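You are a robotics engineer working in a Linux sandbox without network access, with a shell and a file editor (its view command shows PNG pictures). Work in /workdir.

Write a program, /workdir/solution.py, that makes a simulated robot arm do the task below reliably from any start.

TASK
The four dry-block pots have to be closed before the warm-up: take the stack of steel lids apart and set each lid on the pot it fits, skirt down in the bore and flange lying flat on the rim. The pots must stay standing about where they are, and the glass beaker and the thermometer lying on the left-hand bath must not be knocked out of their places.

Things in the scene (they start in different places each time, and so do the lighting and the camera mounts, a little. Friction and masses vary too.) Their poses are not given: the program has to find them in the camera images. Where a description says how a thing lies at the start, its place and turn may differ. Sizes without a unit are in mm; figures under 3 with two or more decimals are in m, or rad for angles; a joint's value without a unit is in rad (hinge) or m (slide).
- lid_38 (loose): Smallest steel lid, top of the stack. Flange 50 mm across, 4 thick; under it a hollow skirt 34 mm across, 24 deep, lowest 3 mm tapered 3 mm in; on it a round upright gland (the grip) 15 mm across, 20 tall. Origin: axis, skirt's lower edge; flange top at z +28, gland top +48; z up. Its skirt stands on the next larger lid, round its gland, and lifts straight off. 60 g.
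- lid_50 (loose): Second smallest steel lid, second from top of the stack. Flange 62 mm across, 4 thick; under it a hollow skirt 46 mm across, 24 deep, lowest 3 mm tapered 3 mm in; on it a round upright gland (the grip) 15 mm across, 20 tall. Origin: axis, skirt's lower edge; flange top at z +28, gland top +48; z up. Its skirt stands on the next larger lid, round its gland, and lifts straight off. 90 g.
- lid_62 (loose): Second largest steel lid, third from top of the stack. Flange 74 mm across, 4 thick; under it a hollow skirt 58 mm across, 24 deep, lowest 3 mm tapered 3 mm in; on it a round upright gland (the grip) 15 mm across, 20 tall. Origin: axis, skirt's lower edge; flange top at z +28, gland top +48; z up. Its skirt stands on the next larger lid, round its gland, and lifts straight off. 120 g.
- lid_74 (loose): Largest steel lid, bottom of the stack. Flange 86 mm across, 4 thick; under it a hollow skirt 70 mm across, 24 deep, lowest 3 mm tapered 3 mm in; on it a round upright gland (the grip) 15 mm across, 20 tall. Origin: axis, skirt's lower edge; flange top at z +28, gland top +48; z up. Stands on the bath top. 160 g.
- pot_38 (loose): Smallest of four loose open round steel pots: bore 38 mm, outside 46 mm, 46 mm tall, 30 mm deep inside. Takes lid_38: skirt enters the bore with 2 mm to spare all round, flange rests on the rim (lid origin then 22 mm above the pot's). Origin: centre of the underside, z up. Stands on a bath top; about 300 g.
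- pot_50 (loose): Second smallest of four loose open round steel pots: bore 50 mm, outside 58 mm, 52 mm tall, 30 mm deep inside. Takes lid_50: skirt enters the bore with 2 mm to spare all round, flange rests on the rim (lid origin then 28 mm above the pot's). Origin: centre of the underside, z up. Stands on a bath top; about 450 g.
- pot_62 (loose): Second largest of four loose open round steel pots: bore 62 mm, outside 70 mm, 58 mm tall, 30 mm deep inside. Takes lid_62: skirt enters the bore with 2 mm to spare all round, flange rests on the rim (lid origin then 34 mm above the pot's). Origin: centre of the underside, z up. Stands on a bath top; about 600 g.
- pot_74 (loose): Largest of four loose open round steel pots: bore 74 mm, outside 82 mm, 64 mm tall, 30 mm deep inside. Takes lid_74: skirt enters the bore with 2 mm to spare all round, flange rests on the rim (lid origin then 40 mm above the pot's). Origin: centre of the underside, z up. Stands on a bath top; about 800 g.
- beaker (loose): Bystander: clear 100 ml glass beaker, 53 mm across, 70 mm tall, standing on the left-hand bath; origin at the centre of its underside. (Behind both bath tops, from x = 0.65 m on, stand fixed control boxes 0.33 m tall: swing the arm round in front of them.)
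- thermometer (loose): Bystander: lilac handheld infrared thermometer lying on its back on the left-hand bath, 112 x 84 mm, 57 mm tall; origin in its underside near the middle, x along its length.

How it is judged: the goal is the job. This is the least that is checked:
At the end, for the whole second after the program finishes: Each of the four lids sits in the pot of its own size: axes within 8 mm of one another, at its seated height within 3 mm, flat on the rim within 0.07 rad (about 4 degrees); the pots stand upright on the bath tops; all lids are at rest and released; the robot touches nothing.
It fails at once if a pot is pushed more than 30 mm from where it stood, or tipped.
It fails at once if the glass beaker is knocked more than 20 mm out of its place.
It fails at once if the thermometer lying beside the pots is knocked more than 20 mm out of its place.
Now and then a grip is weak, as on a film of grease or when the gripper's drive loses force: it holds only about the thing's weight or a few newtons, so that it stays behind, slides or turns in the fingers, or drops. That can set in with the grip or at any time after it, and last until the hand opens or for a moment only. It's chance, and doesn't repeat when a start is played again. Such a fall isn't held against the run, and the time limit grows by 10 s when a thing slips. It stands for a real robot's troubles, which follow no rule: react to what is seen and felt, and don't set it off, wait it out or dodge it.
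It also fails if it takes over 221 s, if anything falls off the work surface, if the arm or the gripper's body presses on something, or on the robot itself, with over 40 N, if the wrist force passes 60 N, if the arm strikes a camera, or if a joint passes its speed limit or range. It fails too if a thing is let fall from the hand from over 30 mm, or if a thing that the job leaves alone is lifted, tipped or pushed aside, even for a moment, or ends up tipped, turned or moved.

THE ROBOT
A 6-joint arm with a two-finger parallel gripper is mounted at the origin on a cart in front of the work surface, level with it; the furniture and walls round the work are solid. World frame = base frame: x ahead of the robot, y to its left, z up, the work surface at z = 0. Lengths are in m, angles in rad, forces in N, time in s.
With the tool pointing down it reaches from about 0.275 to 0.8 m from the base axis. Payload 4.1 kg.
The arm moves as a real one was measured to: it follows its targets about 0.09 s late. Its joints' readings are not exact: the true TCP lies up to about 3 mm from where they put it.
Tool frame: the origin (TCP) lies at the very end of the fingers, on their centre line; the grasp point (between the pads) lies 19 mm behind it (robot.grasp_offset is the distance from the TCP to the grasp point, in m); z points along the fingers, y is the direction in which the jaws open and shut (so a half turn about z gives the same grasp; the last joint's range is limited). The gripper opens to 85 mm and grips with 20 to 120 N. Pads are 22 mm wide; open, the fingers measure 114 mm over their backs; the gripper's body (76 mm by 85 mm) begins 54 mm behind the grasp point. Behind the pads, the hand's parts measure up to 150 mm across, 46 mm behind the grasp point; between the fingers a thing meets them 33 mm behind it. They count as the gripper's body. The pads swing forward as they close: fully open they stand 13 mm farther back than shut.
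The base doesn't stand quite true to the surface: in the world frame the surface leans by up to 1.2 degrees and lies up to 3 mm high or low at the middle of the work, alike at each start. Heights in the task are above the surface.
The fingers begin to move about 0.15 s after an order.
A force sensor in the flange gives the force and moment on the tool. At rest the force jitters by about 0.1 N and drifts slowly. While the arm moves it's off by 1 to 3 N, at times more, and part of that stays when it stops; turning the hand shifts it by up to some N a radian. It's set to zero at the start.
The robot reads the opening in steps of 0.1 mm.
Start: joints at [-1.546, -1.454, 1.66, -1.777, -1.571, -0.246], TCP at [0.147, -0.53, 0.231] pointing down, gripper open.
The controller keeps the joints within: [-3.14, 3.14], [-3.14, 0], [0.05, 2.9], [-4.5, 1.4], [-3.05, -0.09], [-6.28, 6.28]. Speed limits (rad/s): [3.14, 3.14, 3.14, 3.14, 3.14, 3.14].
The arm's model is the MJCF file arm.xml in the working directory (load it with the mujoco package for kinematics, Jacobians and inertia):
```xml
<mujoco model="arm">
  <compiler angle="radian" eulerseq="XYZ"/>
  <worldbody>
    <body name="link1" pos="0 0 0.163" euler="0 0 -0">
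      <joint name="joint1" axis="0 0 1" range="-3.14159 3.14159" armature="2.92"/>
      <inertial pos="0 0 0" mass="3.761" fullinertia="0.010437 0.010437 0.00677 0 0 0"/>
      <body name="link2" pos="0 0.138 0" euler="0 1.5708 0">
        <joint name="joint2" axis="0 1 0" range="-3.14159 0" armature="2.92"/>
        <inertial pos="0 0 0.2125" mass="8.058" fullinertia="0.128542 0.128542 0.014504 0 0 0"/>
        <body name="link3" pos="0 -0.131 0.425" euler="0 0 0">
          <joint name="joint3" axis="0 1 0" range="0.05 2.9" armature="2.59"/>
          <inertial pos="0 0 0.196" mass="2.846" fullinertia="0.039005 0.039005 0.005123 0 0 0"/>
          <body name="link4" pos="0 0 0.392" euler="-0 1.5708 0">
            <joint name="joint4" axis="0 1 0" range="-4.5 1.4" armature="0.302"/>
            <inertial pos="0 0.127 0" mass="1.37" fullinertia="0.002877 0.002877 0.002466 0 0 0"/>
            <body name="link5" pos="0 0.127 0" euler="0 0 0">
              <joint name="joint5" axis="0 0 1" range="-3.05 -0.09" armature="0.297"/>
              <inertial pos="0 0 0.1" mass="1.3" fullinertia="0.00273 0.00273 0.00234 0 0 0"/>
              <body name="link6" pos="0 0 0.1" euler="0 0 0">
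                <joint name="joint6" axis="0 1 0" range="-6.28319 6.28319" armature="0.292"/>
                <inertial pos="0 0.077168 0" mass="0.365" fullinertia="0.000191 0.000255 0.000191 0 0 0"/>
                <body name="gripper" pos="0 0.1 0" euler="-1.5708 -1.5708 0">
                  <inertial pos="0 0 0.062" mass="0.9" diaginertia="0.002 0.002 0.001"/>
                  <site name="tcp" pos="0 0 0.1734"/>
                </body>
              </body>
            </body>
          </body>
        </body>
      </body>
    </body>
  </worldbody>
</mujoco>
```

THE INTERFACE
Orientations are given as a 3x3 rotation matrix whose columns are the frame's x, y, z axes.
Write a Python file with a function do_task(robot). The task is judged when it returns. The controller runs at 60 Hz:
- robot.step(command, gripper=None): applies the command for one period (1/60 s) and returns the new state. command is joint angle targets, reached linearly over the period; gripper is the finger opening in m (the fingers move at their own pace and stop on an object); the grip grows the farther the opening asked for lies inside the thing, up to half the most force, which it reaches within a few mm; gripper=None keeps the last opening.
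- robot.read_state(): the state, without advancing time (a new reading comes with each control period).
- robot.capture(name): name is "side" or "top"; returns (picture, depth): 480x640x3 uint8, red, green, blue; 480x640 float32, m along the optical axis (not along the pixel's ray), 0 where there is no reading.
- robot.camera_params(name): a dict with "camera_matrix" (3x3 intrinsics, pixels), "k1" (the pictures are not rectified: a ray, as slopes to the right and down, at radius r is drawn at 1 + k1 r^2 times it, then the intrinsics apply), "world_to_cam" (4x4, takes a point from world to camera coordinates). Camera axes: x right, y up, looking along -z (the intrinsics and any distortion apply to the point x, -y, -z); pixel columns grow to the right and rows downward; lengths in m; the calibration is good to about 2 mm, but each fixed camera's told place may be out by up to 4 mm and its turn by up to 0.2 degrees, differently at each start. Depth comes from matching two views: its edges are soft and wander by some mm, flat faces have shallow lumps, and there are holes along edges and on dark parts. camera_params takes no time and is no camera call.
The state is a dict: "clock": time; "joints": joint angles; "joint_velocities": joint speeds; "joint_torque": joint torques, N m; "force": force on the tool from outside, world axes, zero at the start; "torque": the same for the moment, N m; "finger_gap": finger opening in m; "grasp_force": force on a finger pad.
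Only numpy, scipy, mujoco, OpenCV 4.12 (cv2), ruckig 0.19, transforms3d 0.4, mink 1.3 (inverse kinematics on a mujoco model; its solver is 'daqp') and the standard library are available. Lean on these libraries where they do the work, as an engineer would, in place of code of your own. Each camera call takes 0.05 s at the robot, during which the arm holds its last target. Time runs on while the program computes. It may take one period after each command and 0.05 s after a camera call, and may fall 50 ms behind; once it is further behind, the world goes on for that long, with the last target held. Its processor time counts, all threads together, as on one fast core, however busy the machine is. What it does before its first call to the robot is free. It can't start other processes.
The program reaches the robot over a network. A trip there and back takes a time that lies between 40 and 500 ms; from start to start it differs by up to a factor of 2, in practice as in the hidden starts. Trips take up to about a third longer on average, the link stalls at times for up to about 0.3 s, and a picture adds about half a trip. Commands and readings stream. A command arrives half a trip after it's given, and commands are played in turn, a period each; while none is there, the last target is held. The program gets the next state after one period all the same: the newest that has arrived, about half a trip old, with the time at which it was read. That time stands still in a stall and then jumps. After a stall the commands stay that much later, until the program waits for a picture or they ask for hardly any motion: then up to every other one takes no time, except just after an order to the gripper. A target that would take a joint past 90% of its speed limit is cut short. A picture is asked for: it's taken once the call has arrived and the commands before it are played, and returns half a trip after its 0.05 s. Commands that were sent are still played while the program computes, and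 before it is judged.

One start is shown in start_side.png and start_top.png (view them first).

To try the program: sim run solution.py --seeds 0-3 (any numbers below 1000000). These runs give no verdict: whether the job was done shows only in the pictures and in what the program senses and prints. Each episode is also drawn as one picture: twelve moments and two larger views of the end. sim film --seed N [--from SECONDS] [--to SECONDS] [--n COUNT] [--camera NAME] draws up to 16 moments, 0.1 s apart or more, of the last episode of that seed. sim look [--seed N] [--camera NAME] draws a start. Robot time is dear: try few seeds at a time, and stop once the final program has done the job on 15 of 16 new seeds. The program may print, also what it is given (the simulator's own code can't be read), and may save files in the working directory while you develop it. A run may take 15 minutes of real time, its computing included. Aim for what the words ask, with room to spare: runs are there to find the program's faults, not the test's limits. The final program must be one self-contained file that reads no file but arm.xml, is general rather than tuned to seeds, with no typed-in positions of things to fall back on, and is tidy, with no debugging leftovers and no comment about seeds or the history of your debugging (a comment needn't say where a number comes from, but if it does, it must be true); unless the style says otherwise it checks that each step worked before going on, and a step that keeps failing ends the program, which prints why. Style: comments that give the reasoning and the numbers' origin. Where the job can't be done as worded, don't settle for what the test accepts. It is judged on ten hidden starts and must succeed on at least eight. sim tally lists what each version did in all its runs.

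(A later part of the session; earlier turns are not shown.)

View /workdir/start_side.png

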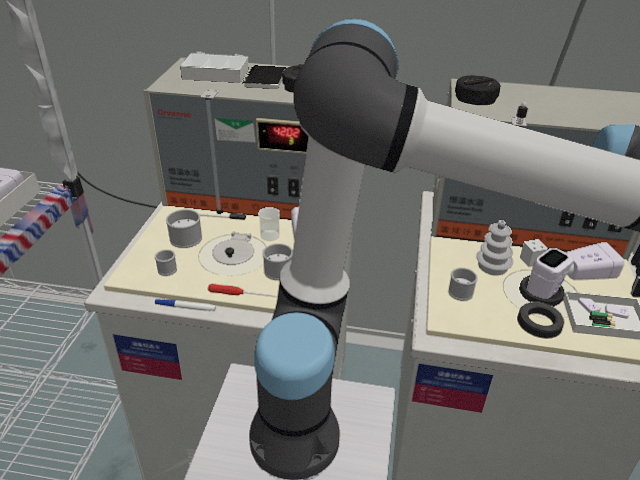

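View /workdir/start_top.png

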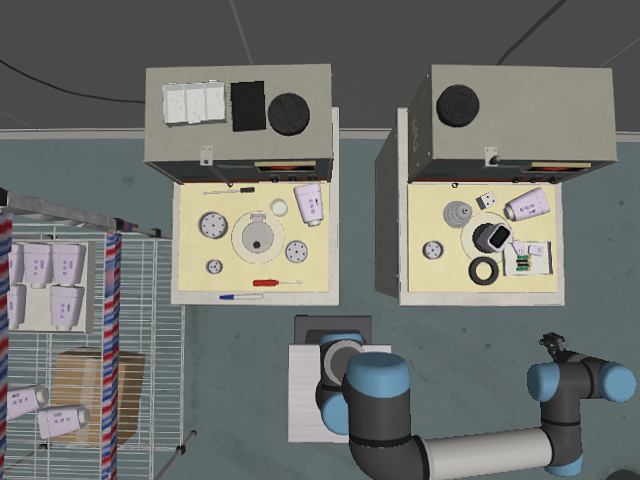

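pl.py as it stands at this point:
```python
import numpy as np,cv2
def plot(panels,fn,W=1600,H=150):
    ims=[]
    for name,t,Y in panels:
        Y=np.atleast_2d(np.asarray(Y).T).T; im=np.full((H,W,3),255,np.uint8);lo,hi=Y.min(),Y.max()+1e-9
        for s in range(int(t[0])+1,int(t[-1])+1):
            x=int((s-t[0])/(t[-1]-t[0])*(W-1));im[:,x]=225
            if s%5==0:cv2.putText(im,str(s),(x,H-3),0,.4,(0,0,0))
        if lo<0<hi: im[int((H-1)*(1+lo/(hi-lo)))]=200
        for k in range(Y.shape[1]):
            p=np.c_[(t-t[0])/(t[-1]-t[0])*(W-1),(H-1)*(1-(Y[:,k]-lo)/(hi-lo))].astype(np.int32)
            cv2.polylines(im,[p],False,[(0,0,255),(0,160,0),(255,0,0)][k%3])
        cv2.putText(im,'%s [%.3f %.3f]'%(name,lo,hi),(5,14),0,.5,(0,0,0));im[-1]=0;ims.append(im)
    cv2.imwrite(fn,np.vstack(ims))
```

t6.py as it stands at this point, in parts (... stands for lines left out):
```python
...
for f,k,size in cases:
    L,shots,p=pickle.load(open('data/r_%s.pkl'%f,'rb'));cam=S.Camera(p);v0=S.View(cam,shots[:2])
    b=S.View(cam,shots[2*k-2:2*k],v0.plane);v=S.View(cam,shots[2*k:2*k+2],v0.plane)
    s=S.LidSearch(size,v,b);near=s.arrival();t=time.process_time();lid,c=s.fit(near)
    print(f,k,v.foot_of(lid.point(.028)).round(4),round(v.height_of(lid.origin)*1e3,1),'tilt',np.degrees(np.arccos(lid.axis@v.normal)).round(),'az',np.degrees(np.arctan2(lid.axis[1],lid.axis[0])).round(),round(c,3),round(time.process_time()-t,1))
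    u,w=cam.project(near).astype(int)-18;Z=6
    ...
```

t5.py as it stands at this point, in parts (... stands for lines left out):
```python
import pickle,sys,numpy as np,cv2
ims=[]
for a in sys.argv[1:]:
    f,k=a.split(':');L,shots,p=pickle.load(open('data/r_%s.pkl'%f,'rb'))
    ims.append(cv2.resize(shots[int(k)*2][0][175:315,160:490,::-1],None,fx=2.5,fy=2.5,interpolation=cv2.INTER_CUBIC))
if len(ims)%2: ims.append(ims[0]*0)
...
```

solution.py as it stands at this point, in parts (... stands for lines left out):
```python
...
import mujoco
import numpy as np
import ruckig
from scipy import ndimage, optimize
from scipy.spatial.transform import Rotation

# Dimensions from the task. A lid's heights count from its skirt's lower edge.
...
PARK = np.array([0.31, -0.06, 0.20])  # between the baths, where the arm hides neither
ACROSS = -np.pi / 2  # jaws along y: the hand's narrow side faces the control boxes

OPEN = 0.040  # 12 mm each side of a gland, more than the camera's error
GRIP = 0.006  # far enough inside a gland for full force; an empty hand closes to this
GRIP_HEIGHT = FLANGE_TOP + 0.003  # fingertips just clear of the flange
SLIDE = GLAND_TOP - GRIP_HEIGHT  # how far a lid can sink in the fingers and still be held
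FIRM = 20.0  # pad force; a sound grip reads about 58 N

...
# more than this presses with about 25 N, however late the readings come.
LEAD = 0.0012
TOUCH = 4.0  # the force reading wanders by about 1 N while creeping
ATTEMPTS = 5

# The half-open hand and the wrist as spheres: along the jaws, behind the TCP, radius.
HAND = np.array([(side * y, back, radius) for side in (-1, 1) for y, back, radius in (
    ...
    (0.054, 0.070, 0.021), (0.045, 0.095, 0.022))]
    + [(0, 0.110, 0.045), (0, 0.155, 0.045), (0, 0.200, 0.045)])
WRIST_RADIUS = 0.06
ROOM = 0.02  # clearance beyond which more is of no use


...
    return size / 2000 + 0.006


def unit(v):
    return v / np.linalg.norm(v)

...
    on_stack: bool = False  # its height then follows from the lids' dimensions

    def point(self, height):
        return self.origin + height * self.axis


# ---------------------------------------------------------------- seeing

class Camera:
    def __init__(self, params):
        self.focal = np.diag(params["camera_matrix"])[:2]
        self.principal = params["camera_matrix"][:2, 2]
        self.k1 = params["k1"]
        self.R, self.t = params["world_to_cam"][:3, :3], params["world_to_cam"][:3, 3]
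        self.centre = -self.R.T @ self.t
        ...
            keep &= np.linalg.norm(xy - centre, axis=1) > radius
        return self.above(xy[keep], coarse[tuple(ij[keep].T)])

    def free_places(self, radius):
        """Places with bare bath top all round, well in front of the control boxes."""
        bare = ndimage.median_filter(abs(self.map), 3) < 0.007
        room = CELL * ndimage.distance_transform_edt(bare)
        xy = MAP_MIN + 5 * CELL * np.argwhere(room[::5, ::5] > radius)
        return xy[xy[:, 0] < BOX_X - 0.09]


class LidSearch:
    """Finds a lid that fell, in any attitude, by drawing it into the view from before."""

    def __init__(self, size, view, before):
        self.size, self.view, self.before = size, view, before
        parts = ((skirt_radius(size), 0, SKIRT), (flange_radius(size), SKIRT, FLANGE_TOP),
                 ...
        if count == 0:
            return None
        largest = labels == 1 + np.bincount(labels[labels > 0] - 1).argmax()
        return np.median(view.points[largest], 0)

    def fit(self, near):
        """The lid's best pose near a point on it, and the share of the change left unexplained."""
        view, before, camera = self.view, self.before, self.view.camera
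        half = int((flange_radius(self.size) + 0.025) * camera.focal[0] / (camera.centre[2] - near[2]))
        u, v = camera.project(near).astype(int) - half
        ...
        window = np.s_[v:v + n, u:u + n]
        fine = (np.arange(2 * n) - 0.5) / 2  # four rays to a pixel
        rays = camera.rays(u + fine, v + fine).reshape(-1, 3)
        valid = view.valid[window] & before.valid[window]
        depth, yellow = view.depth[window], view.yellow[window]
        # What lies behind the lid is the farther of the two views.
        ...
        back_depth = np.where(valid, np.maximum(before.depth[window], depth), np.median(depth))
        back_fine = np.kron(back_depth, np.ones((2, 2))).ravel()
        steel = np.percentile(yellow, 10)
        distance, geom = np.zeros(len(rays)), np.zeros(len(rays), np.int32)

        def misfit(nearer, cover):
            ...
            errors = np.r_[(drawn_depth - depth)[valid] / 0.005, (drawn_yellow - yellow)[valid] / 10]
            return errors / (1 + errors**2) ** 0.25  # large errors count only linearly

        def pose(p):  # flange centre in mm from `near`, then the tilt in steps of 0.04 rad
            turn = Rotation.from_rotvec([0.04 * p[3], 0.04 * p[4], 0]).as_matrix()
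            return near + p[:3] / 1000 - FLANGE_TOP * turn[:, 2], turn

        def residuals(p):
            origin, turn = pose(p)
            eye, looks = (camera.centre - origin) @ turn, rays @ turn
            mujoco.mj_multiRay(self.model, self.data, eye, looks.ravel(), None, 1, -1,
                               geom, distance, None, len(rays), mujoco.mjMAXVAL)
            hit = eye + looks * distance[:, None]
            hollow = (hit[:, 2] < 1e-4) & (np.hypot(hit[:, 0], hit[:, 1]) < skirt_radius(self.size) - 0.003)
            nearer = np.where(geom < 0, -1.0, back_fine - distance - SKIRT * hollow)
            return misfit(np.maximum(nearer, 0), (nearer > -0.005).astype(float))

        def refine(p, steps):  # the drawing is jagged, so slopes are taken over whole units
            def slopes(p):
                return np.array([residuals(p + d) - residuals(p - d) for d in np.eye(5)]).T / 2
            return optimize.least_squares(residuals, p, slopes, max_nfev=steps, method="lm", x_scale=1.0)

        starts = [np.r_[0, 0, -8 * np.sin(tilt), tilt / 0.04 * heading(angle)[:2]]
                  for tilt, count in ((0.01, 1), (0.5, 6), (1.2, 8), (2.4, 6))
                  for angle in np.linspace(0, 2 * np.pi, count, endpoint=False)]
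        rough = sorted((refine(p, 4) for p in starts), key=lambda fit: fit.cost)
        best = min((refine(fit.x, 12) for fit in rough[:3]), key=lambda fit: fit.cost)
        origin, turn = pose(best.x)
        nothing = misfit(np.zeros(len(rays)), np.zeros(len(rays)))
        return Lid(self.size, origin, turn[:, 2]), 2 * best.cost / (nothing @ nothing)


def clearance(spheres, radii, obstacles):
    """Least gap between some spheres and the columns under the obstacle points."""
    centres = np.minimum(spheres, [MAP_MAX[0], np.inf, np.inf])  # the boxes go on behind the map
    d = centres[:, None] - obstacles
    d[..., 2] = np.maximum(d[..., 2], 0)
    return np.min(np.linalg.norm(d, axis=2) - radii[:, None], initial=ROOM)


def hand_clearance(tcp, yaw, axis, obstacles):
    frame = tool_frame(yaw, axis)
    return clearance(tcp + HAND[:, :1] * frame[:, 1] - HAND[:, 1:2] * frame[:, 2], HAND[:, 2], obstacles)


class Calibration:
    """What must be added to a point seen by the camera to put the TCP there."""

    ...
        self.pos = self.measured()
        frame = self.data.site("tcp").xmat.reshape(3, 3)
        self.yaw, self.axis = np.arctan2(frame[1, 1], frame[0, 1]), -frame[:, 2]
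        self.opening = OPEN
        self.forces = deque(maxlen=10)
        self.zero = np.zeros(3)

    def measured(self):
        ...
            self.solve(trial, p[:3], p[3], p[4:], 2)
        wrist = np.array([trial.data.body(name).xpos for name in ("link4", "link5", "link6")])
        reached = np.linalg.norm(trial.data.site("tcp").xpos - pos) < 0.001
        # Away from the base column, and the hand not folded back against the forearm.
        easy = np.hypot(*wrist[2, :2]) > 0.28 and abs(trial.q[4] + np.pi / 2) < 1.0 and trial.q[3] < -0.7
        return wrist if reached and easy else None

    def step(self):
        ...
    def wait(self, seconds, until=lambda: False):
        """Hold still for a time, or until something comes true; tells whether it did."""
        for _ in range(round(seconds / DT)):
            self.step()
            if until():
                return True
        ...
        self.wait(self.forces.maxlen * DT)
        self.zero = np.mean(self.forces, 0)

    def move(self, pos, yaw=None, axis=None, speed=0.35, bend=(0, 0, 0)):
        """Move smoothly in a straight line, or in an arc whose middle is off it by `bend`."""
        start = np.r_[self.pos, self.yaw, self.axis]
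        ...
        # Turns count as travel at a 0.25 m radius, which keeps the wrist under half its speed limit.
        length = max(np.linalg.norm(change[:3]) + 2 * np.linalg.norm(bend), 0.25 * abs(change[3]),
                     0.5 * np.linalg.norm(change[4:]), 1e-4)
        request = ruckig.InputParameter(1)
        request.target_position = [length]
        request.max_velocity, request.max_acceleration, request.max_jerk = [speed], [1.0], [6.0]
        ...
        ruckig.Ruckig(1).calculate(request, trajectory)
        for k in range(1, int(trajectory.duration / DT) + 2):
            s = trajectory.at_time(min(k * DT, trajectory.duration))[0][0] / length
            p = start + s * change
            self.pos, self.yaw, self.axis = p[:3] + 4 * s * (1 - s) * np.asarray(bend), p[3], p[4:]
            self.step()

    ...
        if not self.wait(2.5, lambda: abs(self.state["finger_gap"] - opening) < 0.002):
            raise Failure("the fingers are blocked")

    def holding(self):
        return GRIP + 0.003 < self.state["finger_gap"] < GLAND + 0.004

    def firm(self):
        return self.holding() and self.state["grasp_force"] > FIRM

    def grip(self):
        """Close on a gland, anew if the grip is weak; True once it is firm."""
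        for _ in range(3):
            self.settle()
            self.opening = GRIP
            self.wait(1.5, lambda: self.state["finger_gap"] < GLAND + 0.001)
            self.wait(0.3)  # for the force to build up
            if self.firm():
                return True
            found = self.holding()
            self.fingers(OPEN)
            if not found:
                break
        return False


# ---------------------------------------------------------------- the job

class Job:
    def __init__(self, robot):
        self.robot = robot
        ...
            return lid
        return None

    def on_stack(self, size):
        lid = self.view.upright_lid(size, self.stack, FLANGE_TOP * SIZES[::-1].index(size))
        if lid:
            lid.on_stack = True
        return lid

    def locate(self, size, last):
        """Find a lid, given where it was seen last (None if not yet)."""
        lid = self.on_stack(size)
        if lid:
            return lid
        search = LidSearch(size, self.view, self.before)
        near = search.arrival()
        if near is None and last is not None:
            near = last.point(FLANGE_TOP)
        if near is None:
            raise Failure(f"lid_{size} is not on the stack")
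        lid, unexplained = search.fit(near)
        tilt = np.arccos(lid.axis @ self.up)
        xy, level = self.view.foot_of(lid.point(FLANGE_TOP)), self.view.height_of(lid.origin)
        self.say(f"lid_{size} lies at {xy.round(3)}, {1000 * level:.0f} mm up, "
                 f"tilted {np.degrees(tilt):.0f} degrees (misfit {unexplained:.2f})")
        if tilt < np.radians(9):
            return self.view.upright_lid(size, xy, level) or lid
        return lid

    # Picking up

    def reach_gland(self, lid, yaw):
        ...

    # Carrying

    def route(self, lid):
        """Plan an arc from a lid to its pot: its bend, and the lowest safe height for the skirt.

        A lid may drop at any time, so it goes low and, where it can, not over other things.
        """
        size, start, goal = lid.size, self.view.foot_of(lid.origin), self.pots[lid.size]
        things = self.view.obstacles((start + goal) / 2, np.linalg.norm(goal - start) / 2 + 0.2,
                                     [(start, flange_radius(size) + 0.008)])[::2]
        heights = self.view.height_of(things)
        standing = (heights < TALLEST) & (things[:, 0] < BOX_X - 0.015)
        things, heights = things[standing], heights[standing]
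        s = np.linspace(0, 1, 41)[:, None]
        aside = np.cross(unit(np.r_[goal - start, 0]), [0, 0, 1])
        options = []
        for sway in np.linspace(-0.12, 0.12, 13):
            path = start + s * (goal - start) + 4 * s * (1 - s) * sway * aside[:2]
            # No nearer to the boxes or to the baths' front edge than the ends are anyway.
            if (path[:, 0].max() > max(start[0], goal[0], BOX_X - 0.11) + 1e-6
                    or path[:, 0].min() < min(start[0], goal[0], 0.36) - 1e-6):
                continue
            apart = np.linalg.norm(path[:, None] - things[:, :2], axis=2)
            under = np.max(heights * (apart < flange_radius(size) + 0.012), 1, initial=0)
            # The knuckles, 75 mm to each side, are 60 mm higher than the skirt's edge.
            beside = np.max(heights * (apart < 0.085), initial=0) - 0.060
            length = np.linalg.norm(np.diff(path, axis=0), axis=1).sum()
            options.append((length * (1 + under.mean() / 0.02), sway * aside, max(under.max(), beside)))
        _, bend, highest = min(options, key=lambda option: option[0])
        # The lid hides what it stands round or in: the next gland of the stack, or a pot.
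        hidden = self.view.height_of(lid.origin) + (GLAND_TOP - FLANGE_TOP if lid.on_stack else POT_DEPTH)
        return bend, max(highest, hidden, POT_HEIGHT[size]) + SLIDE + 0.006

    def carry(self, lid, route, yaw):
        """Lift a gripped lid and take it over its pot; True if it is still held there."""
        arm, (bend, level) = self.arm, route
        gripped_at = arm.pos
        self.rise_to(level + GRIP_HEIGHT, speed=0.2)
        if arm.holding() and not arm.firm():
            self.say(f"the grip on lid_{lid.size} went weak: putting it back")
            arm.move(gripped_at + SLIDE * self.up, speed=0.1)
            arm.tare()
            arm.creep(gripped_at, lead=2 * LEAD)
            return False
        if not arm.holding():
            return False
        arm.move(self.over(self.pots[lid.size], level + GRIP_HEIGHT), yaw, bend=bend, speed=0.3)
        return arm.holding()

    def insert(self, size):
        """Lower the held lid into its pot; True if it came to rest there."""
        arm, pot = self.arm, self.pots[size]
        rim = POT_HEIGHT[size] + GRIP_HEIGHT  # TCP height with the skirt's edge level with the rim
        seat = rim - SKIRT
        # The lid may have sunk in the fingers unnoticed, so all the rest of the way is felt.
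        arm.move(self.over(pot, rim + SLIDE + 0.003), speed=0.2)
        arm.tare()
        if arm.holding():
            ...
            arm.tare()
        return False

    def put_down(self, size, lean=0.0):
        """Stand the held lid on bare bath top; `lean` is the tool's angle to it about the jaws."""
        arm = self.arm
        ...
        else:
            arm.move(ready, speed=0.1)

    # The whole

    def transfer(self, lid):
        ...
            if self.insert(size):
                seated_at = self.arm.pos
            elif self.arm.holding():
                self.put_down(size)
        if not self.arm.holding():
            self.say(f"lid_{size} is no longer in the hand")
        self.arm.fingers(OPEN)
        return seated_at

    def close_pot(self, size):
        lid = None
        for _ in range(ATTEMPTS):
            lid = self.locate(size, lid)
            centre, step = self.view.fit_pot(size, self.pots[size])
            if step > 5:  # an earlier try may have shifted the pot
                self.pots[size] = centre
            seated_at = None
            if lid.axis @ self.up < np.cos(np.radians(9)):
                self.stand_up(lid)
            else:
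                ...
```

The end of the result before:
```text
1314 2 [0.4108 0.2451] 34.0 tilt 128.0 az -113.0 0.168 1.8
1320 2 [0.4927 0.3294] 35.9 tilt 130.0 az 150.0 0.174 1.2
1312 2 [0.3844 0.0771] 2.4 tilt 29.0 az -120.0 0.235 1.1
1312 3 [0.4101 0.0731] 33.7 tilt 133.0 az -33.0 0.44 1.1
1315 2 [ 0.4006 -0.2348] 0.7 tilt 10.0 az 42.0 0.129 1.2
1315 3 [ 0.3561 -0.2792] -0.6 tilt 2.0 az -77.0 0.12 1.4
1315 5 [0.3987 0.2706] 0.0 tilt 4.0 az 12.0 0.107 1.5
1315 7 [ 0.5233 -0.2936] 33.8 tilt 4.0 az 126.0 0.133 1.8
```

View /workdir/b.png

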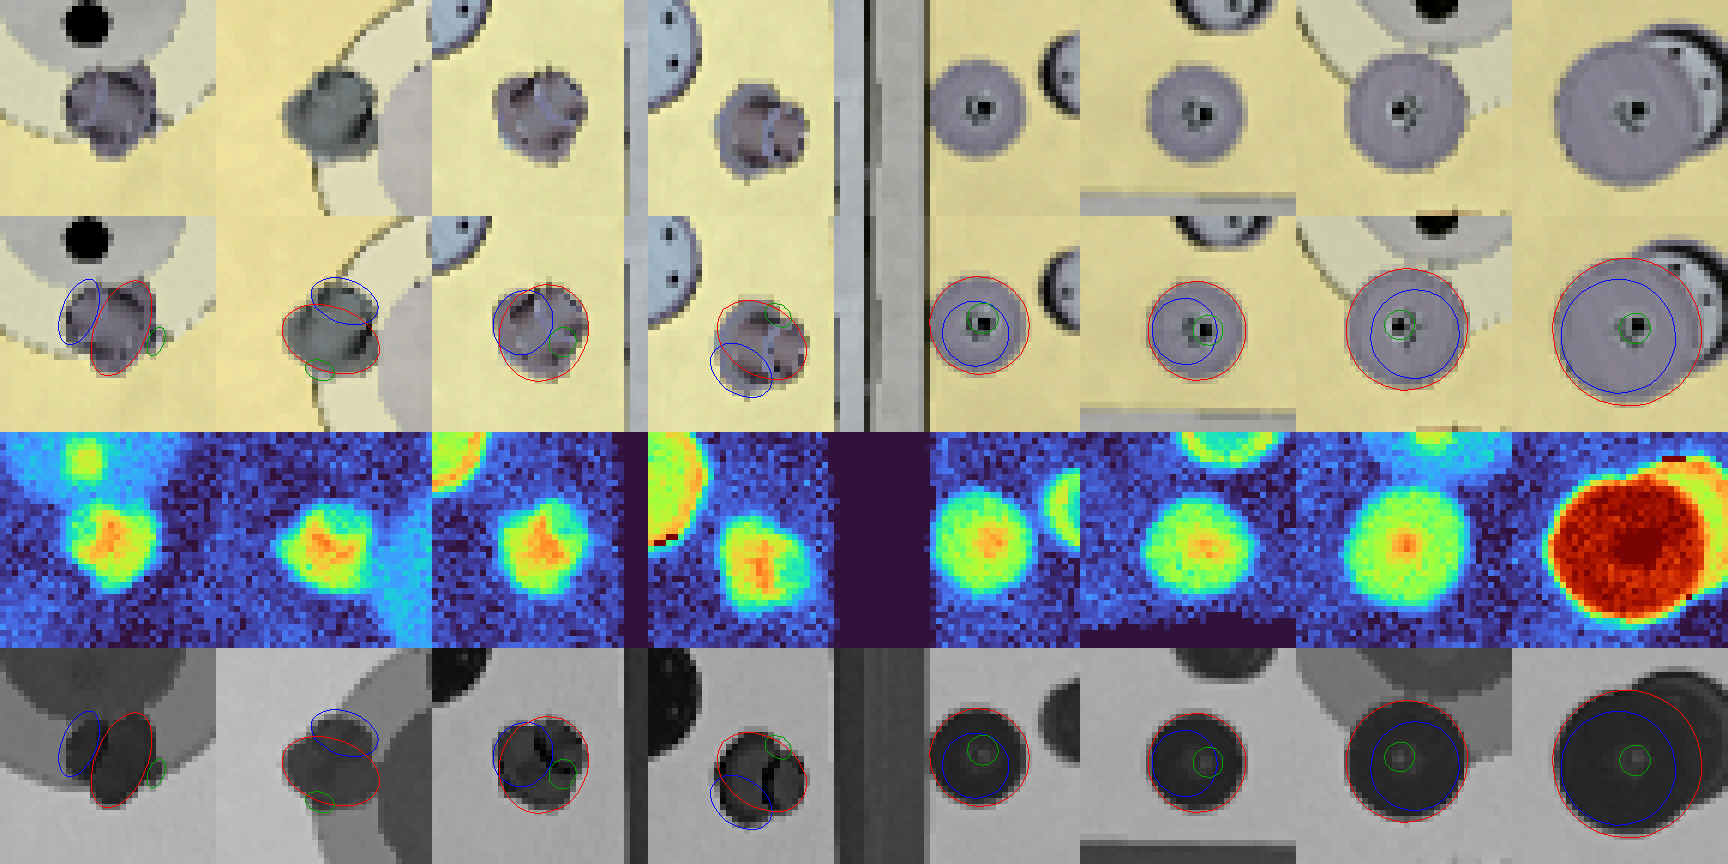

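```bash
cd /workdir; python - <<'E'
s=open('solution.py').read()
def rep(a,b,new):
    global s
    i=s.index(a); j=s.index(b,i); s=s[:i]+new+s[j:]
def sub(a,b):
    global s
    assert s.count(a)==1,(a,s.count(a)); s=s.replace(a,b)

sub("return np.median(view.points[largest], 0)","return view.points[largest].mean(0)")
rep('    def fit(self, near):','        view, before, camera','''    def cast(self, origin, turn, rays):
        """Depth at which each of the camera's rays meets the lid; inf where it misses."""
        eye, looks = (self.view.camera.centre - origin) @ turn, rays @ turn
        depth, geom = np.zeros(len(rays)), np.zeros(len(rays), np.int32)
        mujoco.mj_multiRay(self.model, self.data, eye, looks.ravel(), None, 1, -1,
                           geom, depth, None, len(rays), mujoco.mjMAXVAL)
        # Rays into the skirt's mouth go on to its inner wall or to the flange.
        bore = skirt_radius(self.size) - 0.003
        hit = eye + looks * depth[:, None]
        mouth = (geom == 0) & (hit[:, 2] < 1e-4) & (np.hypot(hit[:, 0], hit[:, 1]) < bore)
        p, d = hit[mouth, :2], looks[mouth, :2]
        a, b, c = (d * d).sum(1) + 1e-9, (p * d).sum(1), (p * p).sum(1) - bore**2
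        depth[mouth] += np.minimum((np.sqrt(b * b - a * c) - b) / a, SKIRT / looks[mouth, 2])
        return np.where(geom < 0, np.inf, depth)

    def fit(self, near):
        """The lid's best pose, given the middle of its visible surface."""
''')
rep('        distance, geom = np.zeros','def clearance(','''
        def pose(p):  # flange centre in mm from `near`, then the tilt in steps of 0.04 rad
            turn = Rotation.from_rotvec([0.04 * p[3], 0.04 * p[4], 0]).as_matrix()
            return near + p[:3] / 1000 - FLANGE_TOP * turn[:, 2], turn

        def residuals(p):
            nearer = back_fine - self.cast(*pose(p), rays)
            nearer, cover = (cv2.resize(a.reshape(2 * n, 2 * n), (n, n), interpolation=cv2.INTER_AREA)
                             for a in (np.maximum(nearer, 0), (nearer > -0.005).astype(float)))
            drawn_depth = back_depth - cv2.GaussianBlur(nearer, (0, 0), 1.0)
            drawn_yellow = back_yellow + cover * (steel - back_yellow)
            errors = np.r_[(drawn_depth - depth)[valid] / 0.005, (drawn_yellow - yellow)[valid] / 10]
            return errors / (1 + errors**2) ** 0.25  # large errors count only linearly

        def slopes(p):  # the drawing is jagged, so they are taken over whole units
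            return np.array([residuals(p + d) - residuals(p - d) for d in np.eye(5)]).T / 2

        def refine(p, steps):
            return optimize.least_squares(residuals, p, slopes, method="lm", x_scale=1.0, max_nfev=steps)

        def first_guess(tilt, angle):  # placed so that the middle of what shows is at `near`
            p = np.r_[0, 0, 0, tilt / 0.04 * heading(angle)[:2]]
            reach = self.cast(*pose(p), rays)
            shows = np.isfinite(reach)
            p[:3] = 1000 * (near - camera.centre - np.mean(rays[shows] * reach[shows, None], 0))
            return p

        # A lid rests upright, cocked on something, on its side, or on its flange's edge and gland.
        inverted = np.pi - np.arctan2(GLAND_TOP - FLANGE_TOP, flange_radius(self.size) - GLAND / 2)
        guesses = [first_guess(tilt, angle) for tilt, count in ((0.01, 1), (0.5, 8), (1.2, 16), (inverted, 16))
                   for angle in np.linspace(0, 2 * np.pi, count, endpoint=False)]
        guesses.sort(key=lambda p: np.sum(residuals(p) ** 2))
        rough = sorted((refine(p, 4) for p in guesses[:20]), key=lambda fit: fit.cost)
        origin, turn = pose(min((refine(fit.x, 12) for fit in rough[:4]), key=lambda fit: fit.cost).x)
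        self.dbg=[(round(f.cost),np.round(np.hypot(*f.x[3:])*2.29),np.round(np.degrees(np.arctan2(-f.x[3],f.x[4])))) for f in rough[:8]]
        return Lid(self.size, origin, turn[:, 2])


''')
open('solution.py','w').write(s)
E
sed -i 's/lid,c=s.fit(near)/lid=s.fit(near);c=0;print("   ",np.array(getattr(s,"dbg",0)).tolist())/' t6.py; python t6.py
```

View /workdir/b.png

```text
    [[138.0, 127.0, -114.0], [179.0, 130.0, -129.0], [194.0, 123.0, 156.0], [196.0, 27.0, -3.0], [201.0, 25.0, -30.0], [203.0, 63.0, 22.0], [205.0, 132.0, -95.0], [210.0, 22.0, 37.0]]
1314 2 [0.4105 0.2445] 32.3 tilt 127.0 az -114.0 0 2.0
    [[165.0, 127.0, 156.0], [184.0, 131.0, 140.0], [200.0, 33.0, 13.0], [205.0, 57.0, -87.0], [206.0, 32.0, 38.0], [216.0, 25.0, -82.0], [217.0, 63.0, -69.0], [218.0, 21.0, -34.0]]
1320 2 [0.4917 0.33  ] 33.4 tilt 128.0 az 153.0 0 1.8
    [[192.0, 128.0, 119.0], [194.0, 129.0, 133.0], [230.0, 30.0, -122.0], [238.0, 27.0, 3.0], [244.0, 23.0, 42.0], [247.0, 29.0, -95.0], [248.0, 23.0, 89.0], [253.0, 66.0, -21.0]]
1312 2 [0.383  0.0844] 33.5 tilt 125.0 az 121.0 0 1.9
    [[289.0, 129.0, 69.0], [302.0, 128.0, 91.0], [317.0, 38.0, -44.0], [324.0, 127.0, -158.0], [329.0, 29.0, -81.0], [332.0, 76.0, -110.0], [335.0, 66.0, 79.0], [336.0, 56.0, -179.0]]
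1312 3 [0.4079 0.0804] 31.3 tilt 124.0 az 72.0 0 1.6
    [[152.0, 4.0, -8.0], [152.0, 16.0, 82.0], [159.0, 18.0, 117.0], [160.0, 18.0, 44.0], [176.0, 21.0, -2.0], [182.0, 23.0, -45.0], [187.0, 22.0, -85.0], [193.0, 136.0, -135.0]]
1315 2 [ 0.4004 -0.2343] 0.8 tilt 12.0 az 70.0 0 1.6
    [[140.0, 3.0, -28.0], [154.0, 18.0, 86.0], [158.0, 22.0, 37.0], [171.0, 22.0, 138.0], [172.0, 23.0, 9.0], [176.0, 21.0, -178.0], [191.0, 23.0, -135.0], [195.0, 23.0, -43.0]]
1315 3 [ 0.3562 -0.2792] -0.6 tilt 3.0 az -34.0 0 1.6
    [[167.0, 5.0, 22.0], [177.0, 8.0, -22.0], [177.0, 7.0, -81.0], [187.0, 15.0, 10.0], [188.0, 16.0, 37.0], [207.0, 13.0, -126.0], [211.0, 15.0, 85.0], [238.0, 17.0, 127.0]]
1315 5 [0.3991 0.2707] 0.1 tilt 7.0 az 19.0 0 2.4
    [[330.0, 5.0, 148.0], [332.0, 4.0, 137.0], [333.0, 4.0, 113.0], [348.0, 8.0, 172.0], [349.0, 8.0, 58.0], [357.0, 8.0, -167.0], [372.0, 8.0, 19.0], [383.0, 7.0, -28.0]]
1315 7 [ 0.5233 -0.2935] 34.0 tilt 3.0 az 133.0 0 2.4
```

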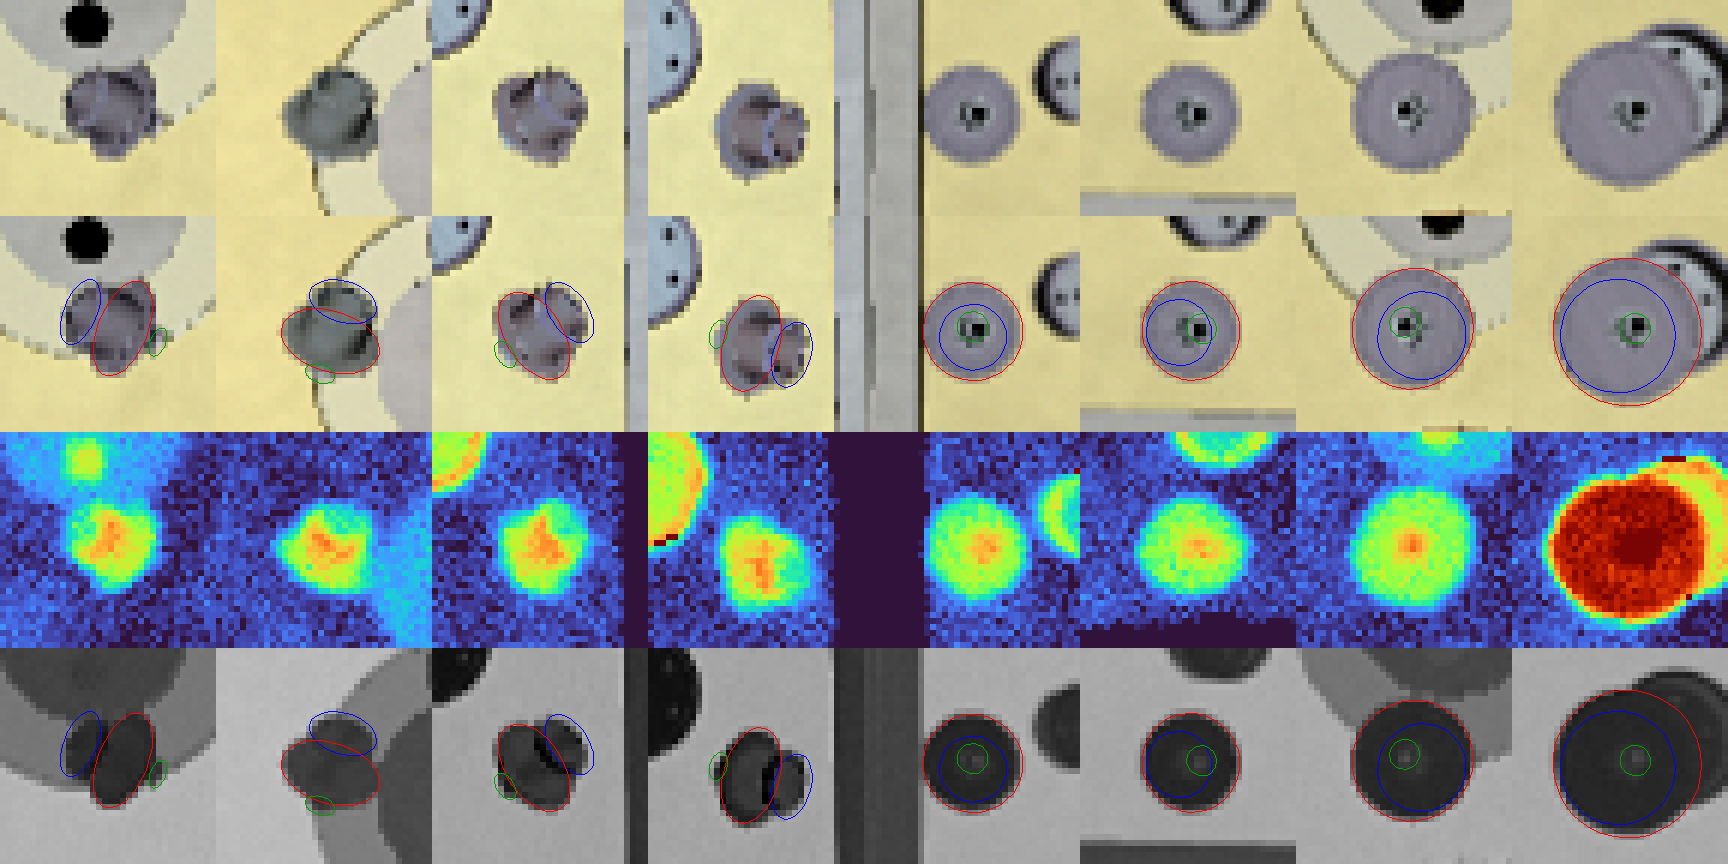

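```bash
cd /workdir; python - <<'E'
s=open('solution.py').read()
def rep(a,b,new):
    global s
    i=s.index(a); j=s.index(b,i); s=s[:i]+new+s[j:]
def sub(a,b):
    global s
    assert s.count(a)==1,(a,s.count(a)); s=s.replace(a,b)
rep("        self.dbg=","        return Lid(self.size","")
sub("from scipy import ndimage, optimize","from scipy import interpolate, ndimage, optimize")
rep("OPEN = 0.040","GRIP_HEIGHT","""OPEN = 0.040  # 12 mm each side of a gland, more than the camera's error
SQUEEZE = 0.009  # asked for this far inside a thing, the fingers grip with full force
""")
sub("ATTEMPTS = 5\n","ATTEMPTS = 6  # per lid; setting an inverted one upright takes two\nMAX_TILT = np.radians(50)  # of the tool; its body then still clears the bath top\n")
sub('''def unit(v):''','''def lid_parts(size):
    """Skirt, flange and gland as (radius, bottom, top)."""
    return ((skirt_radius(size), 0, SKIRT), (flange_radius(size), SKIRT, FLANGE_TOP),
            (GLAND / 2, FLANGE_TOP, GLAND_TOP))


def unit(v):''')
sub('''        return self.origin + height * self.axis
''','''        return self.origin + height * self.axis

    def tilt(self, up):
        return np.arccos(np.clip(self.axis @ up, -1, 1))

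    def overhang(self, up):
        """How far its lowest point lies below its origin."""
        tilt = self.tilt(up)
        return max(radius * np.sin(tilt) - z * np.cos(tilt) for radius, *ends in lid_parts(self.size) for z in ends)
''')
rep('    def __init__(self, size, view, before):','    def cast(','''    def __init__(self, last, view, before):
        self.size, self.view = last.size, view
        geoms = "".join(f'<geom type="cylinder" size="{radius}" fromto="0 0 {bottom} 0 0 {top}"/>'
                        for radius, bottom, top in lid_parts(self.size))
        self.model = mujoco.MjModel.from_xml_string(f"<mujoco><worldbody>{geoms}</worldbody></mujoco>")
        self.data = mujoco.MjData(self.model)
        mujoco.mj_forward(self.model, self.data)
        self.valid = view.valid & before.valid
        self.old_depth = before.depth

        # The scene without the lid: the view from before, cut down to the lid's support where it was.
        support = view.height_of(last.origin) - last.overhang(view.normal)
        was_here = ((np.linalg.norm(before.points - last.point(SKIRT), axis=2) < flange_radius(self.size) + 0.015)
                    & (before.height > support))
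        was_here = ndimage.binary_dilation(was_here, iterations=2)
        self.empty_depth = before.depth + was_here * np.maximum(before.height - support, 0)
        self.empty_yellow = before.yellow.copy()
        if support < 0.008:
            around = ndimage.binary_dilation(was_here, iterations=3) & ~was_here
            self.empty_yellow[was_here] = np.median(before.yellow[around])

    def arrival(self):
        """The middle of a lid-sized patch that has risen, away from the old place or else on it."""
        view, xy = self.view, self.view.points[..., :2]
        on_baths = np.all((xy > MAP_MIN) & (xy < [BOX_X, MAP_MAX[1]]), 2) & (view.height > -0.005)
        # Even on its side a lid covers well over a third of its flange's area.
        least = np.pi * (flange_radius(self.size) * view.camera.focal[0] / view.camera.centre[2]) ** 2 / 3
        for depth in (self.old_depth, self.empty_depth):
            risen = self.valid & on_baths & (depth - view.depth > 0.010)
            labels, _ = ndimage.label(ndimage.binary_opening(risen, iterations=2))
            areas = np.bincount(labels.ravel(), minlength=2)[1:]
            if areas.max() > least:
                return view.points[labels == 1 + areas.argmax()].mean(0)
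        raise Failure(f"lid_{self.size} is nowhere to be seen on the baths")

''')
sub("view, before, camera = self.view, self.before, self.view.camera","view, camera = self.view, self.view.camera")
rep("        valid = view.valid[window]","        back_fine","""        valid, depth, yellow = self.valid[window], view.depth[window], view.yellow[window]
        # What lies behind the lid is the farther of the two views.
        back_yellow = np.where(self.empty_depth[window] > depth, self.empty_yellow[window], yellow)
        back_depth = np.where(valid, np.maximum(self.empty_depth[window], depth), np.median(depth))
""")
rep("def hand_clearance(","class Calibration",'''def hand_clearance(tcp, yaw, axis, obstacles, opening=OPEN):
    frame = tool_frame(yaw, axis)
    across = HAND[:, :1] + np.sign(HAND[:, :1]) * (opening - OPEN) / 2
    return clearance(tcp + across * frame[:, 1] - HAND[:, 1:2] * frame[:, 2], HAND[:, 2], obstacles)


''')
sub("        self.opening = OPEN\n        self.forces","        self.opening = OPEN\n        self.width = GLAND  # of the thing last gripped\n        self.forces")
rep("        # Away from the base column","        return wrist if",'''        # Neither the elbow nor the wrist may fold far enough to bring the arm against itself.
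        easy = trial.q[2] < 2.45 and abs(trial.q[4] + np.pi / 2) < 1.0
''')
rep("    def move(self","        request = ruckig",'''    def move(self, pos, yaw=None, axis=None, speed=0.35, via=()):
        """Move smoothly to a pose, in a straight line or along a curve through the points `via`."""
        points = np.array([self.pos, *via, pos])
        along = np.r_[0, np.cumsum(np.linalg.norm(np.diff(points, axis=0), axis=1) + 1e-6)]
        path = interpolate.CubicSpline(along / along[-1], points)
        start = np.r_[self.yaw, self.axis]
        turn = np.r_[self.yaw if yaw is None else yaw, self.axis if axis is None else axis] - start
        # Turning counts as travel at a radius, which keeps the joints well under their speed limits.
        length = max(along[-1], 0.3 * abs(turn[0]), 0.5 * np.linalg.norm(turn[1:]), 1e-4)
''')
rep("            p = start + s * change","            self.step()",'''            self.pos, self.yaw, self.axis = path(s), start[0] + s * turn[0], start[1:] + s * turn[1:]
''')
rep("    def holding(self)","# ---------------------------------------------------------------- the job",'''    def holding(self):
        """Empty fingers close all the way to where they were sent; the pads give about 3 mm."""
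        return -SQUEEZE + 0.003 < self.state["finger_gap"] - self.width < 0.004

    def firm(self):
        return self.holding() and self.state["grasp_force"] > FIRM

    def grip(self, width=GLAND):
        """Close on a thing, anew if the grip is weak; True once it is firm."""
        self.width, opening = width, self.opening
        for _ in range(3):
            self.settle()
            self.opening = width - SQUEEZE
            self.wait(1.5, lambda: self.state["finger_gap"] < width + 0.001)
            self.wait(0.3)  # for the force to build up
            if self.firm():
                return True
            found = self.holding()
            self.fingers(opening)
            if not found:
                break
        return False


''')
rep("    def on_stack(self","    # Picking up",'''    def on_stack(self, size):
        """The lid, if the camera sees it on top of the stack."""
        lid = self.view.upright_lid(size, self.stack, stack_level(size))
        if lid:
            lid.on_stack = True
            self.stack = self.view.foot_of(lid.origin)
        return lid

    def locate(self, last):
        """Find a lid, given how it lay in the view before."""
        size = last.size
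        lid = self.on_stack(size)
        if lid:
            return lid
        search = LidSearch(last, self.view, self.before)
        lid = search.fit(search.arrival())
        xy = self.view.foot_of(lid.point(FLANGE_TOP))
        if lid.tilt(self.up) < np.radians(25):
            # Depth is a poor judge of small tilts; the gland's hole over the flange's centre is a good one.
            level = self.view.height_of(lid.point(FLANGE_TOP)) - FLANGE_TOP
            upright = self.view.upright_lid(size, xy, level)
            if upright and np.linalg.norm(self.view.foot_of(upright.origin) - xy) < 0.003:
                lid = upright
        self.say(f"lid_{size} lies at {xy.round(3)}, tilted by {np.degrees(lid.tilt(self.up)):.0f} degrees")
        return lid

''')
sub("def lid_parts(size):",'''def stack_level(size):
    return FLANGE_TOP * SIZES[::-1].index(size)


def lid_parts(size):''')
rep("    def route(self","    def insert(",'''    def route(self, lid):
        """Plan the skirt's way from a lid to its pot, as places and heights.

        A lid may drop at any time, and tumbles if it falls far or onto
        something. So it goes low and, where it can, round other things.
        """
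        size, start, goal = lid.size, self.view.foot_of(lid.origin), self.pots[lid.size]
        distance, radius = np.linalg.norm(goal - start), flange_radius(size)
        things = self.view.obstacles((start + goal) / 2, distance / 2 + 0.2, [(start, radius + 0.008)])[::2]
        things = things[(things[:, 2] < TALLEST) & (things[:, 0] < BOX_X - 0.015)]
        tops, feet = self.view.height_of(things), self.view.foot_of(things)
        s = np.linspace(0, 1, int(distance / 0.006) + 3)[:, None]
        aside = heading(np.arctan2(*(goal - start)[::-1]) + np.pi / 2)[:2]
        options = []
        for sway in np.linspace(-1, 1, 13) * min(0.12, distance / 2):
            path = start + s * (goal - start) + 4 * s * (1 - s) * sway * aside
            # No nearer to the boxes or to the baths' front edge than the ends are anyway.
            if (path[:, 0].max() > max(start[0], goal[0], BOX_X - 0.11) + 1e-6
                    or path[:, 0].min() < min(start[0], goal[0], 0.36) - 1e-6):
                continue
            apart = cdist(path, feet)
            under = np.max(tops * (apart < radius + 0.015), 1, initial=0.008)
            # The knuckles, 75 mm to each side, are over 60 mm higher than the skirt's edge.
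            beside = np.max(tops * (apart < 0.085), 1, initial=0) - 0.060
            along = np.r_[0, np.cumsum(np.linalg.norm(np.diff(path, axis=0), axis=1))]
            options.append((along[-1] * (0.012 + under.mean()), path, along, np.maximum(under, beside)))
        _, path, along, floor = min(options, key=lambda option: option[0])

        # The lid hides what it stands round or in: the next gland of the stack, or a pot.
        hidden = self.view.height_of(lid.origin) + (GLAND_TOP - FLANGE_TOP if lid.on_stack else POT_DEPTH)
        floor = np.maximum(floor, hidden * (along < 2 * radius))
        floor = np.maximum(floor, POT_HEIGHT[size] * (along > along[-1] - 2 * radius - 0.010))
        # Round each step off to a 50 mm radius, beginning 15 mm away from it.
        away = np.maximum(abs(along[:, None] - along) - 0.015, 0)
        floor = ndimage.gaussian_filter1d(np.max(floor - away**2 / 0.1, 1), 2, mode="nearest")
        return path, floor + SLIDE + 0.008

    def carry(self, lid, route, yaw):
        """Lift a gripped lid and take it over its pot; True if it is still held there."""
        arm, (path, level) = self.arm, route
        points = [self.over(xy, height) for xy, height in zip(path, level + GRIP_HEIGHT)]
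        gripped_at = arm.pos
        arm.move(points[0], speed=0.2)
        if arm.holding() and not arm.firm():
            self.say(f"the grip on lid_{lid.size} went weak: putting it back")
            arm.move(gripped_at + SLIDE * self.up, speed=0.1)
            arm.tare()
            arm.creep(gripped_at, lead=2 * LEAD)
            return False
        if arm.holding():
            arm.move(points[-1], yaw, via=points[1:-1], speed=0.3)
        return arm.holding()

''')
sub("from scipy.spatial.transform","from scipy.spatial.distance import cdist\nfrom scipy.spatial.transform")
rep("    def put_down(","    # The whole",'''    # Setting a fallen lid upright

    def fits(self, tcp, yaw, axis, obstacles, opening):
        """Whether there is room for the hand and the wrist at a pose, and for backing out of it."""
        if hand_clearance(tcp, yaw, axis, obstacles, opening) < 0.002:
            return False
        wrist = self.arm.wrist_at(tcp, yaw, axis)
        if wrist is None:
            return False
        wrist = np.r_[wrist, wrist + BACK_OFF * axis]
        on_map = np.all((wrist[:, 1] > MAP_MIN[1]) & (wrist[:, 1] < MAP_MAX[1]))
        return on_map and clearance(wrist, np.full(len(wrist), WRIST_RADIUS), obstacles) > 0

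    def put_down(self, held, opening):
        """Put a lid, given in the tool's frame, on bare bath top, as upright as the tool can tilt it."""
        arm = self.arm
        tilt = np.clip(np.arctan2(held.axis[0], -held.axis[2]), -MAX_TILT, MAX_TILT)
        for xy in self.view.free_places(flange_radius(held.size)):
            obstacles = self.view.obstacles(xy, 0.4)
            for yaw in ACROSS + np.radians([0, 45, -45, 90, -90, 135, -135, 180]):
                axis = turned(self.up, heading(yaw), tilt)
                frame = tool_frame(yaw, axis)
                lid = Lid(held.size, frame @ held.origin, frame @ held.axis)
                tcp = self.view.above(xy, lid.overhang(self.up)) - lid.origin
                if not self.fits(tcp, yaw, axis, obstacles, opening):
                    continue
                tcp = self.calibration.to_arm(tcp)
                high = TRAVEL + flange_radius(held.size)
                self.rise_to(high, speed=0.2)
                arm.move(tcp + (high - self.view.height_of(tcp)) * self.up, yaw, axis)
                arm.move(tcp + SLIDE * self.up, speed=0.25)
                arm.tare()
                arm.creep(tcp - 0.012 * self.up, lead=1.5 * LEAD)
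                arm.fingers(opening)
                arm.move(arm.pos + BACK_OFF * axis, speed=0.1)
                return
        raise Failure(f"there is no free place to put lid_{held.size} down")

    def plan_regrasp(self, lid):
        """A grip on a tilted lid: TCP, yaw, tool axis, width gripped and opening.

        The jaws lie along the line the lid is tilted about, so the tool can be at any
        angle to it. The nearer it is to the lid's axis, the farther it can right the lid.
        """
        tilt = lid.tilt(self.up)
        hinge = unit(np.cross(self.up, lid.axis))
        yaw = np.arctan2(hinge[1], hinge[0]) % np.pi - np.pi
        if tilt < np.radians(100):
            face, stub, width = lid.point(FLANGE_TOP), lid.axis, GLAND
            most = min(tilt, MAX_TILT)
        else:  # the gland is underneath, so take the skirt
            face, stub, width = lid.point(SKIRT), -lid.axis, 2 * skirt_radius(lid.size)
            most = min(tilt - np.pi / 2, MAX_TILT)
        opening = min(width + OPEN - GLAND, 0.085)
        xy = self.view.foot_of(lid.point(FLANGE_TOP))
        obstacles = self.view.obstacles(xy, 0.4, [(xy, flange_radius(lid.size) + 0.012)])
        for lean in np.arange(most, most - np.radians(65), -np.radians(10)):
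            axis = turned(self.up, hinge, lean)
            # The pads cross the stub 15 mm from the flange, and their corners stay 4 mm clear of it.
            spare = 0.011 - PAD_WIDTH / 2 * np.linalg.norm(np.cross(axis, stub))
            past = min((spare + 0.001) / max(axis @ stub, 0.1), 0.010)
            tcp = face + 0.015 * stub - past * axis
            if axis @ stub > -0.01 and abs(lean) <= MAX_TILT and self.fits(tcp, yaw, axis, obstacles, opening):
                return tcp, yaw, axis, width, opening
        raise Failure(f"there is no room for the hand at the fallen lid_{lid.size}")

    def stand_up(self, lid):
        """Pick a tilted lid up and put it down upright, or on its side if it lay inverted."""
        arm = self.arm
        tcp, yaw, axis, width, opening = self.plan_regrasp(lid)
        frame = tool_frame(yaw, axis)
        held = Lid(lid.size, (lid.origin - tcp) @ frame, lid.axis @ frame)
        tcp = self.calibration.to_arm(tcp)
        ready = tcp + BACK_OFF * axis
        arm.opening = opening
        arm.move(ready + (TRAVEL - self.view.height_of(ready)) * self.up, yaw, axis)
        arm.move(ready, speed=0.2)
        arm.tare()
        if arm.creep(tcp, lead=2.5 * LEAD):
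            arm.move(arm.pos + 0.002 * axis)
        if arm.grip(width):
            # Partly along its own axis, in case it is cocked in a pot or round a gland.
            arm.move(arm.pos + 0.02 * unit(axis + self.up), speed=0.05)
            self.put_down(held, opening)
        else:
            arm.move(ready, speed=0.1)

''')
sub("ROOM = 0.02","BACK_OFF = 0.03  # along a tilted tool, to get the fingers clear of a lid\nROOM = 0.02")
sub("                self.put_down(size)\n","                self.put_down(Lid(size, np.array([0, 0, GRIP_HEIGHT]), np.array([0, 0, -1.0])), OPEN)\n")
sub('''        lid = None
        for _ in range(ATTEMPTS):
            lid = self.locate(size, lid)
''','''        lid = Lid(size, self.view.above(self.stack, stack_level(size)), self.up)
        for _ in range(ATTEMPTS):
            lid = self.locate(lid)
''')
sub("            if lid.axis @ self.up < np.cos(np.radians(9)):","            if lid.tilt(self.up) > np.radians(8):")
rep("    def free_places(","class LidSearch",'''    def free_places(self, radius):
        """Places with bare bath top all round, well in front of the boxes; the roomiest first."""
        bare = ndimage.median_filter(abs(self.map), 3) < 0.007
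        bare[int((BOX_X - 0.05 - MAP_MIN[0]) / CELL):] = False
        room = CELL * ndimage.distance_transform_edt(bare)[::10, ::10]
        ij = np.argwhere(room > radius)
        return MAP_MIN + 10 * CELL * ij[np.argsort(-room[tuple(ij.T)])]


''')
open('solution.py','w').write(s)
E
cat > t7.py <<'E'
import pickle,sys,numpy as np,cv2,time,solution as S,mujoco
from pl import plot
np.set_printoptions(precision=3,suppress=True)
class R:
    def __init__(s,p,shots,q): s.p=p;s.shots=list(shots);s.q=q;s.t=0;s.g=.085;s.log=[]
    def camera_params(s,n):return s.p
    def read_state(s):return dict(clock=s.t,joints=s.q,force=np.zeros(3),finger_gap=s.g,grasp_force=50)
    def capture(s,n):return s.shots.pop(0)
    def step(s,q,g):
        s.q=q.copy();s.t+=1/60;s.g=g+.006*(abs(g-(j.arm.width-.009))<1e-6);s.log.append(s.q);return s.read_state()
P=[]
for f,k in [('1314',2),('1320',2),('1312',2),('1312',3),('1315',2)]:
    L,shots,p=pickle.load(open('data/r_%s.pkl'%f,'rb'));r=R(p,shots,L[0,7:13]);j=S.Job(r)
    j.arm.move([.31,-.3,.23],S.ACROSS,j.up);j.look();last=j.on_stack(38)
    t=time.process_time();path,lev=j.route(last);print('route',time.process_time()-t);P.append((f,np.arange(len(lev))*1.,np.c_[lev,lev*0]))
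    for _ in range(k-1): j.look();last=j.locate(last)
    if last.tilt(j.up)>.14:
        t=time.process_time();t0=r.t;n=len(r.log)
        try: print(j.plan_regrasp(last));j.stand_up(last)
        except S.Failure as e: print(e)
        print(' end',j.arm.pos,j.arm.yaw,j.arm.axis,'T',r.t-t0,'cpu',time.process_time()-t);j.arm.move(j.arm.pos+[0,0,.15]);j.arm.move(S.PARK,S.ACROSS,j.up,speed=.45)
        Q=np.array(r.log[n:]);print(' q',Q.min(0),Q.max(0),abs(np.diff(Q,axis=0)).max(0)*60)
plot(P,'a.png')
E
python t7.py
```

```text
route 0.05601152799999998
   2.9 s  lid_38 lies at [0.41  0.244], tilted by 127 degrees
there is no room for the hand at the fallen lid_38
 end [ 0.31 -0.06  0.2 ] -1.5707963267948966 [-0.012  0.     1.   ] T 0.0 cpu 0.02870236199999976
 q [-0.636 -2.087  1.844 -1.743 -1.564 -0.636] [-0.636 -2.062  2.235 -1.363 -1.564 -0.636] [0.    0.088 0.816 0.785 0.    0.   ]
route 0.024092079000000766
   2.9 s  lid_38 lies at [0.492 0.33 ], tilted by 128 degrees
(array([0.51 , 0.321, 0.014]), np.float64(-2.031422494345884), array([-0.563,  0.274,  0.78 ]), 0.034, 0.05900000000000001)
 end [0.386 0.193 0.011] -2.356194490192345 [ 0.527 -0.543  0.654] T 15.750000000000227 cpu 1.3461295189999998
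 q [-0.638 -2.082  1.808 -2.989 -2.153 -0.637] [ 0.618 -1.023  2.301 -1.235 -1.091  0.966] [1.299 0.872 0.574 0.986 0.87  1.667]
route 0.10221211599999869
   2.9 s  lid_38 lies at [0.383 0.084], tilted by 125 degrees
(array([0.391, 0.071, 0.02 ]), np.float64(-2.597877985044065), array([-0.062,  0.079,  0.995]), 0.034, 0.05900000000000001)
 end [ 0.487 -0.252  0.022] -0.7853981633974487 [0.529 0.545 0.65 ] T 14.88333333333361 cpu 1.2314025280000003
 q [-0.637 -2.076  1.559 -2.523 -2.361 -1.034] [-0.107 -0.934  2.424 -1.563 -1.562  0.917] [0.641 1.039 0.789 0.716 0.899 1.806]
route 0.09804117300000215
   2.9 s  lid_38 lies at [0.383 0.084], tilted by 125 degrees
   3.0 s  lid_38 lies at [0.406 0.08 ], tilted by 127 degrees
(array([0.401, 0.059, 0.019]), np.float64(-0.22273177400282362), array([0.12 , 0.586, 0.801]), 0.034, 0.05900000000000001)
 end [0.55  0.36  0.018] -1.5707963267948966 [-0.776  0.001  0.631] T 15.216666666666919 cpu 1.2846530919999992
 q [-0.637 -2.079  1.937 -3.625 -2.156 -1.077] [ 0.542 -0.803  2.343 -1.686 -1.506  0.363] [1.325 1.223 0.597 1.789 0.766 1.339]
route 0.06201916799999907
   2.9 s  lid_38 lies at [ 0.4   -0.234], tilted by 0 degrees
```

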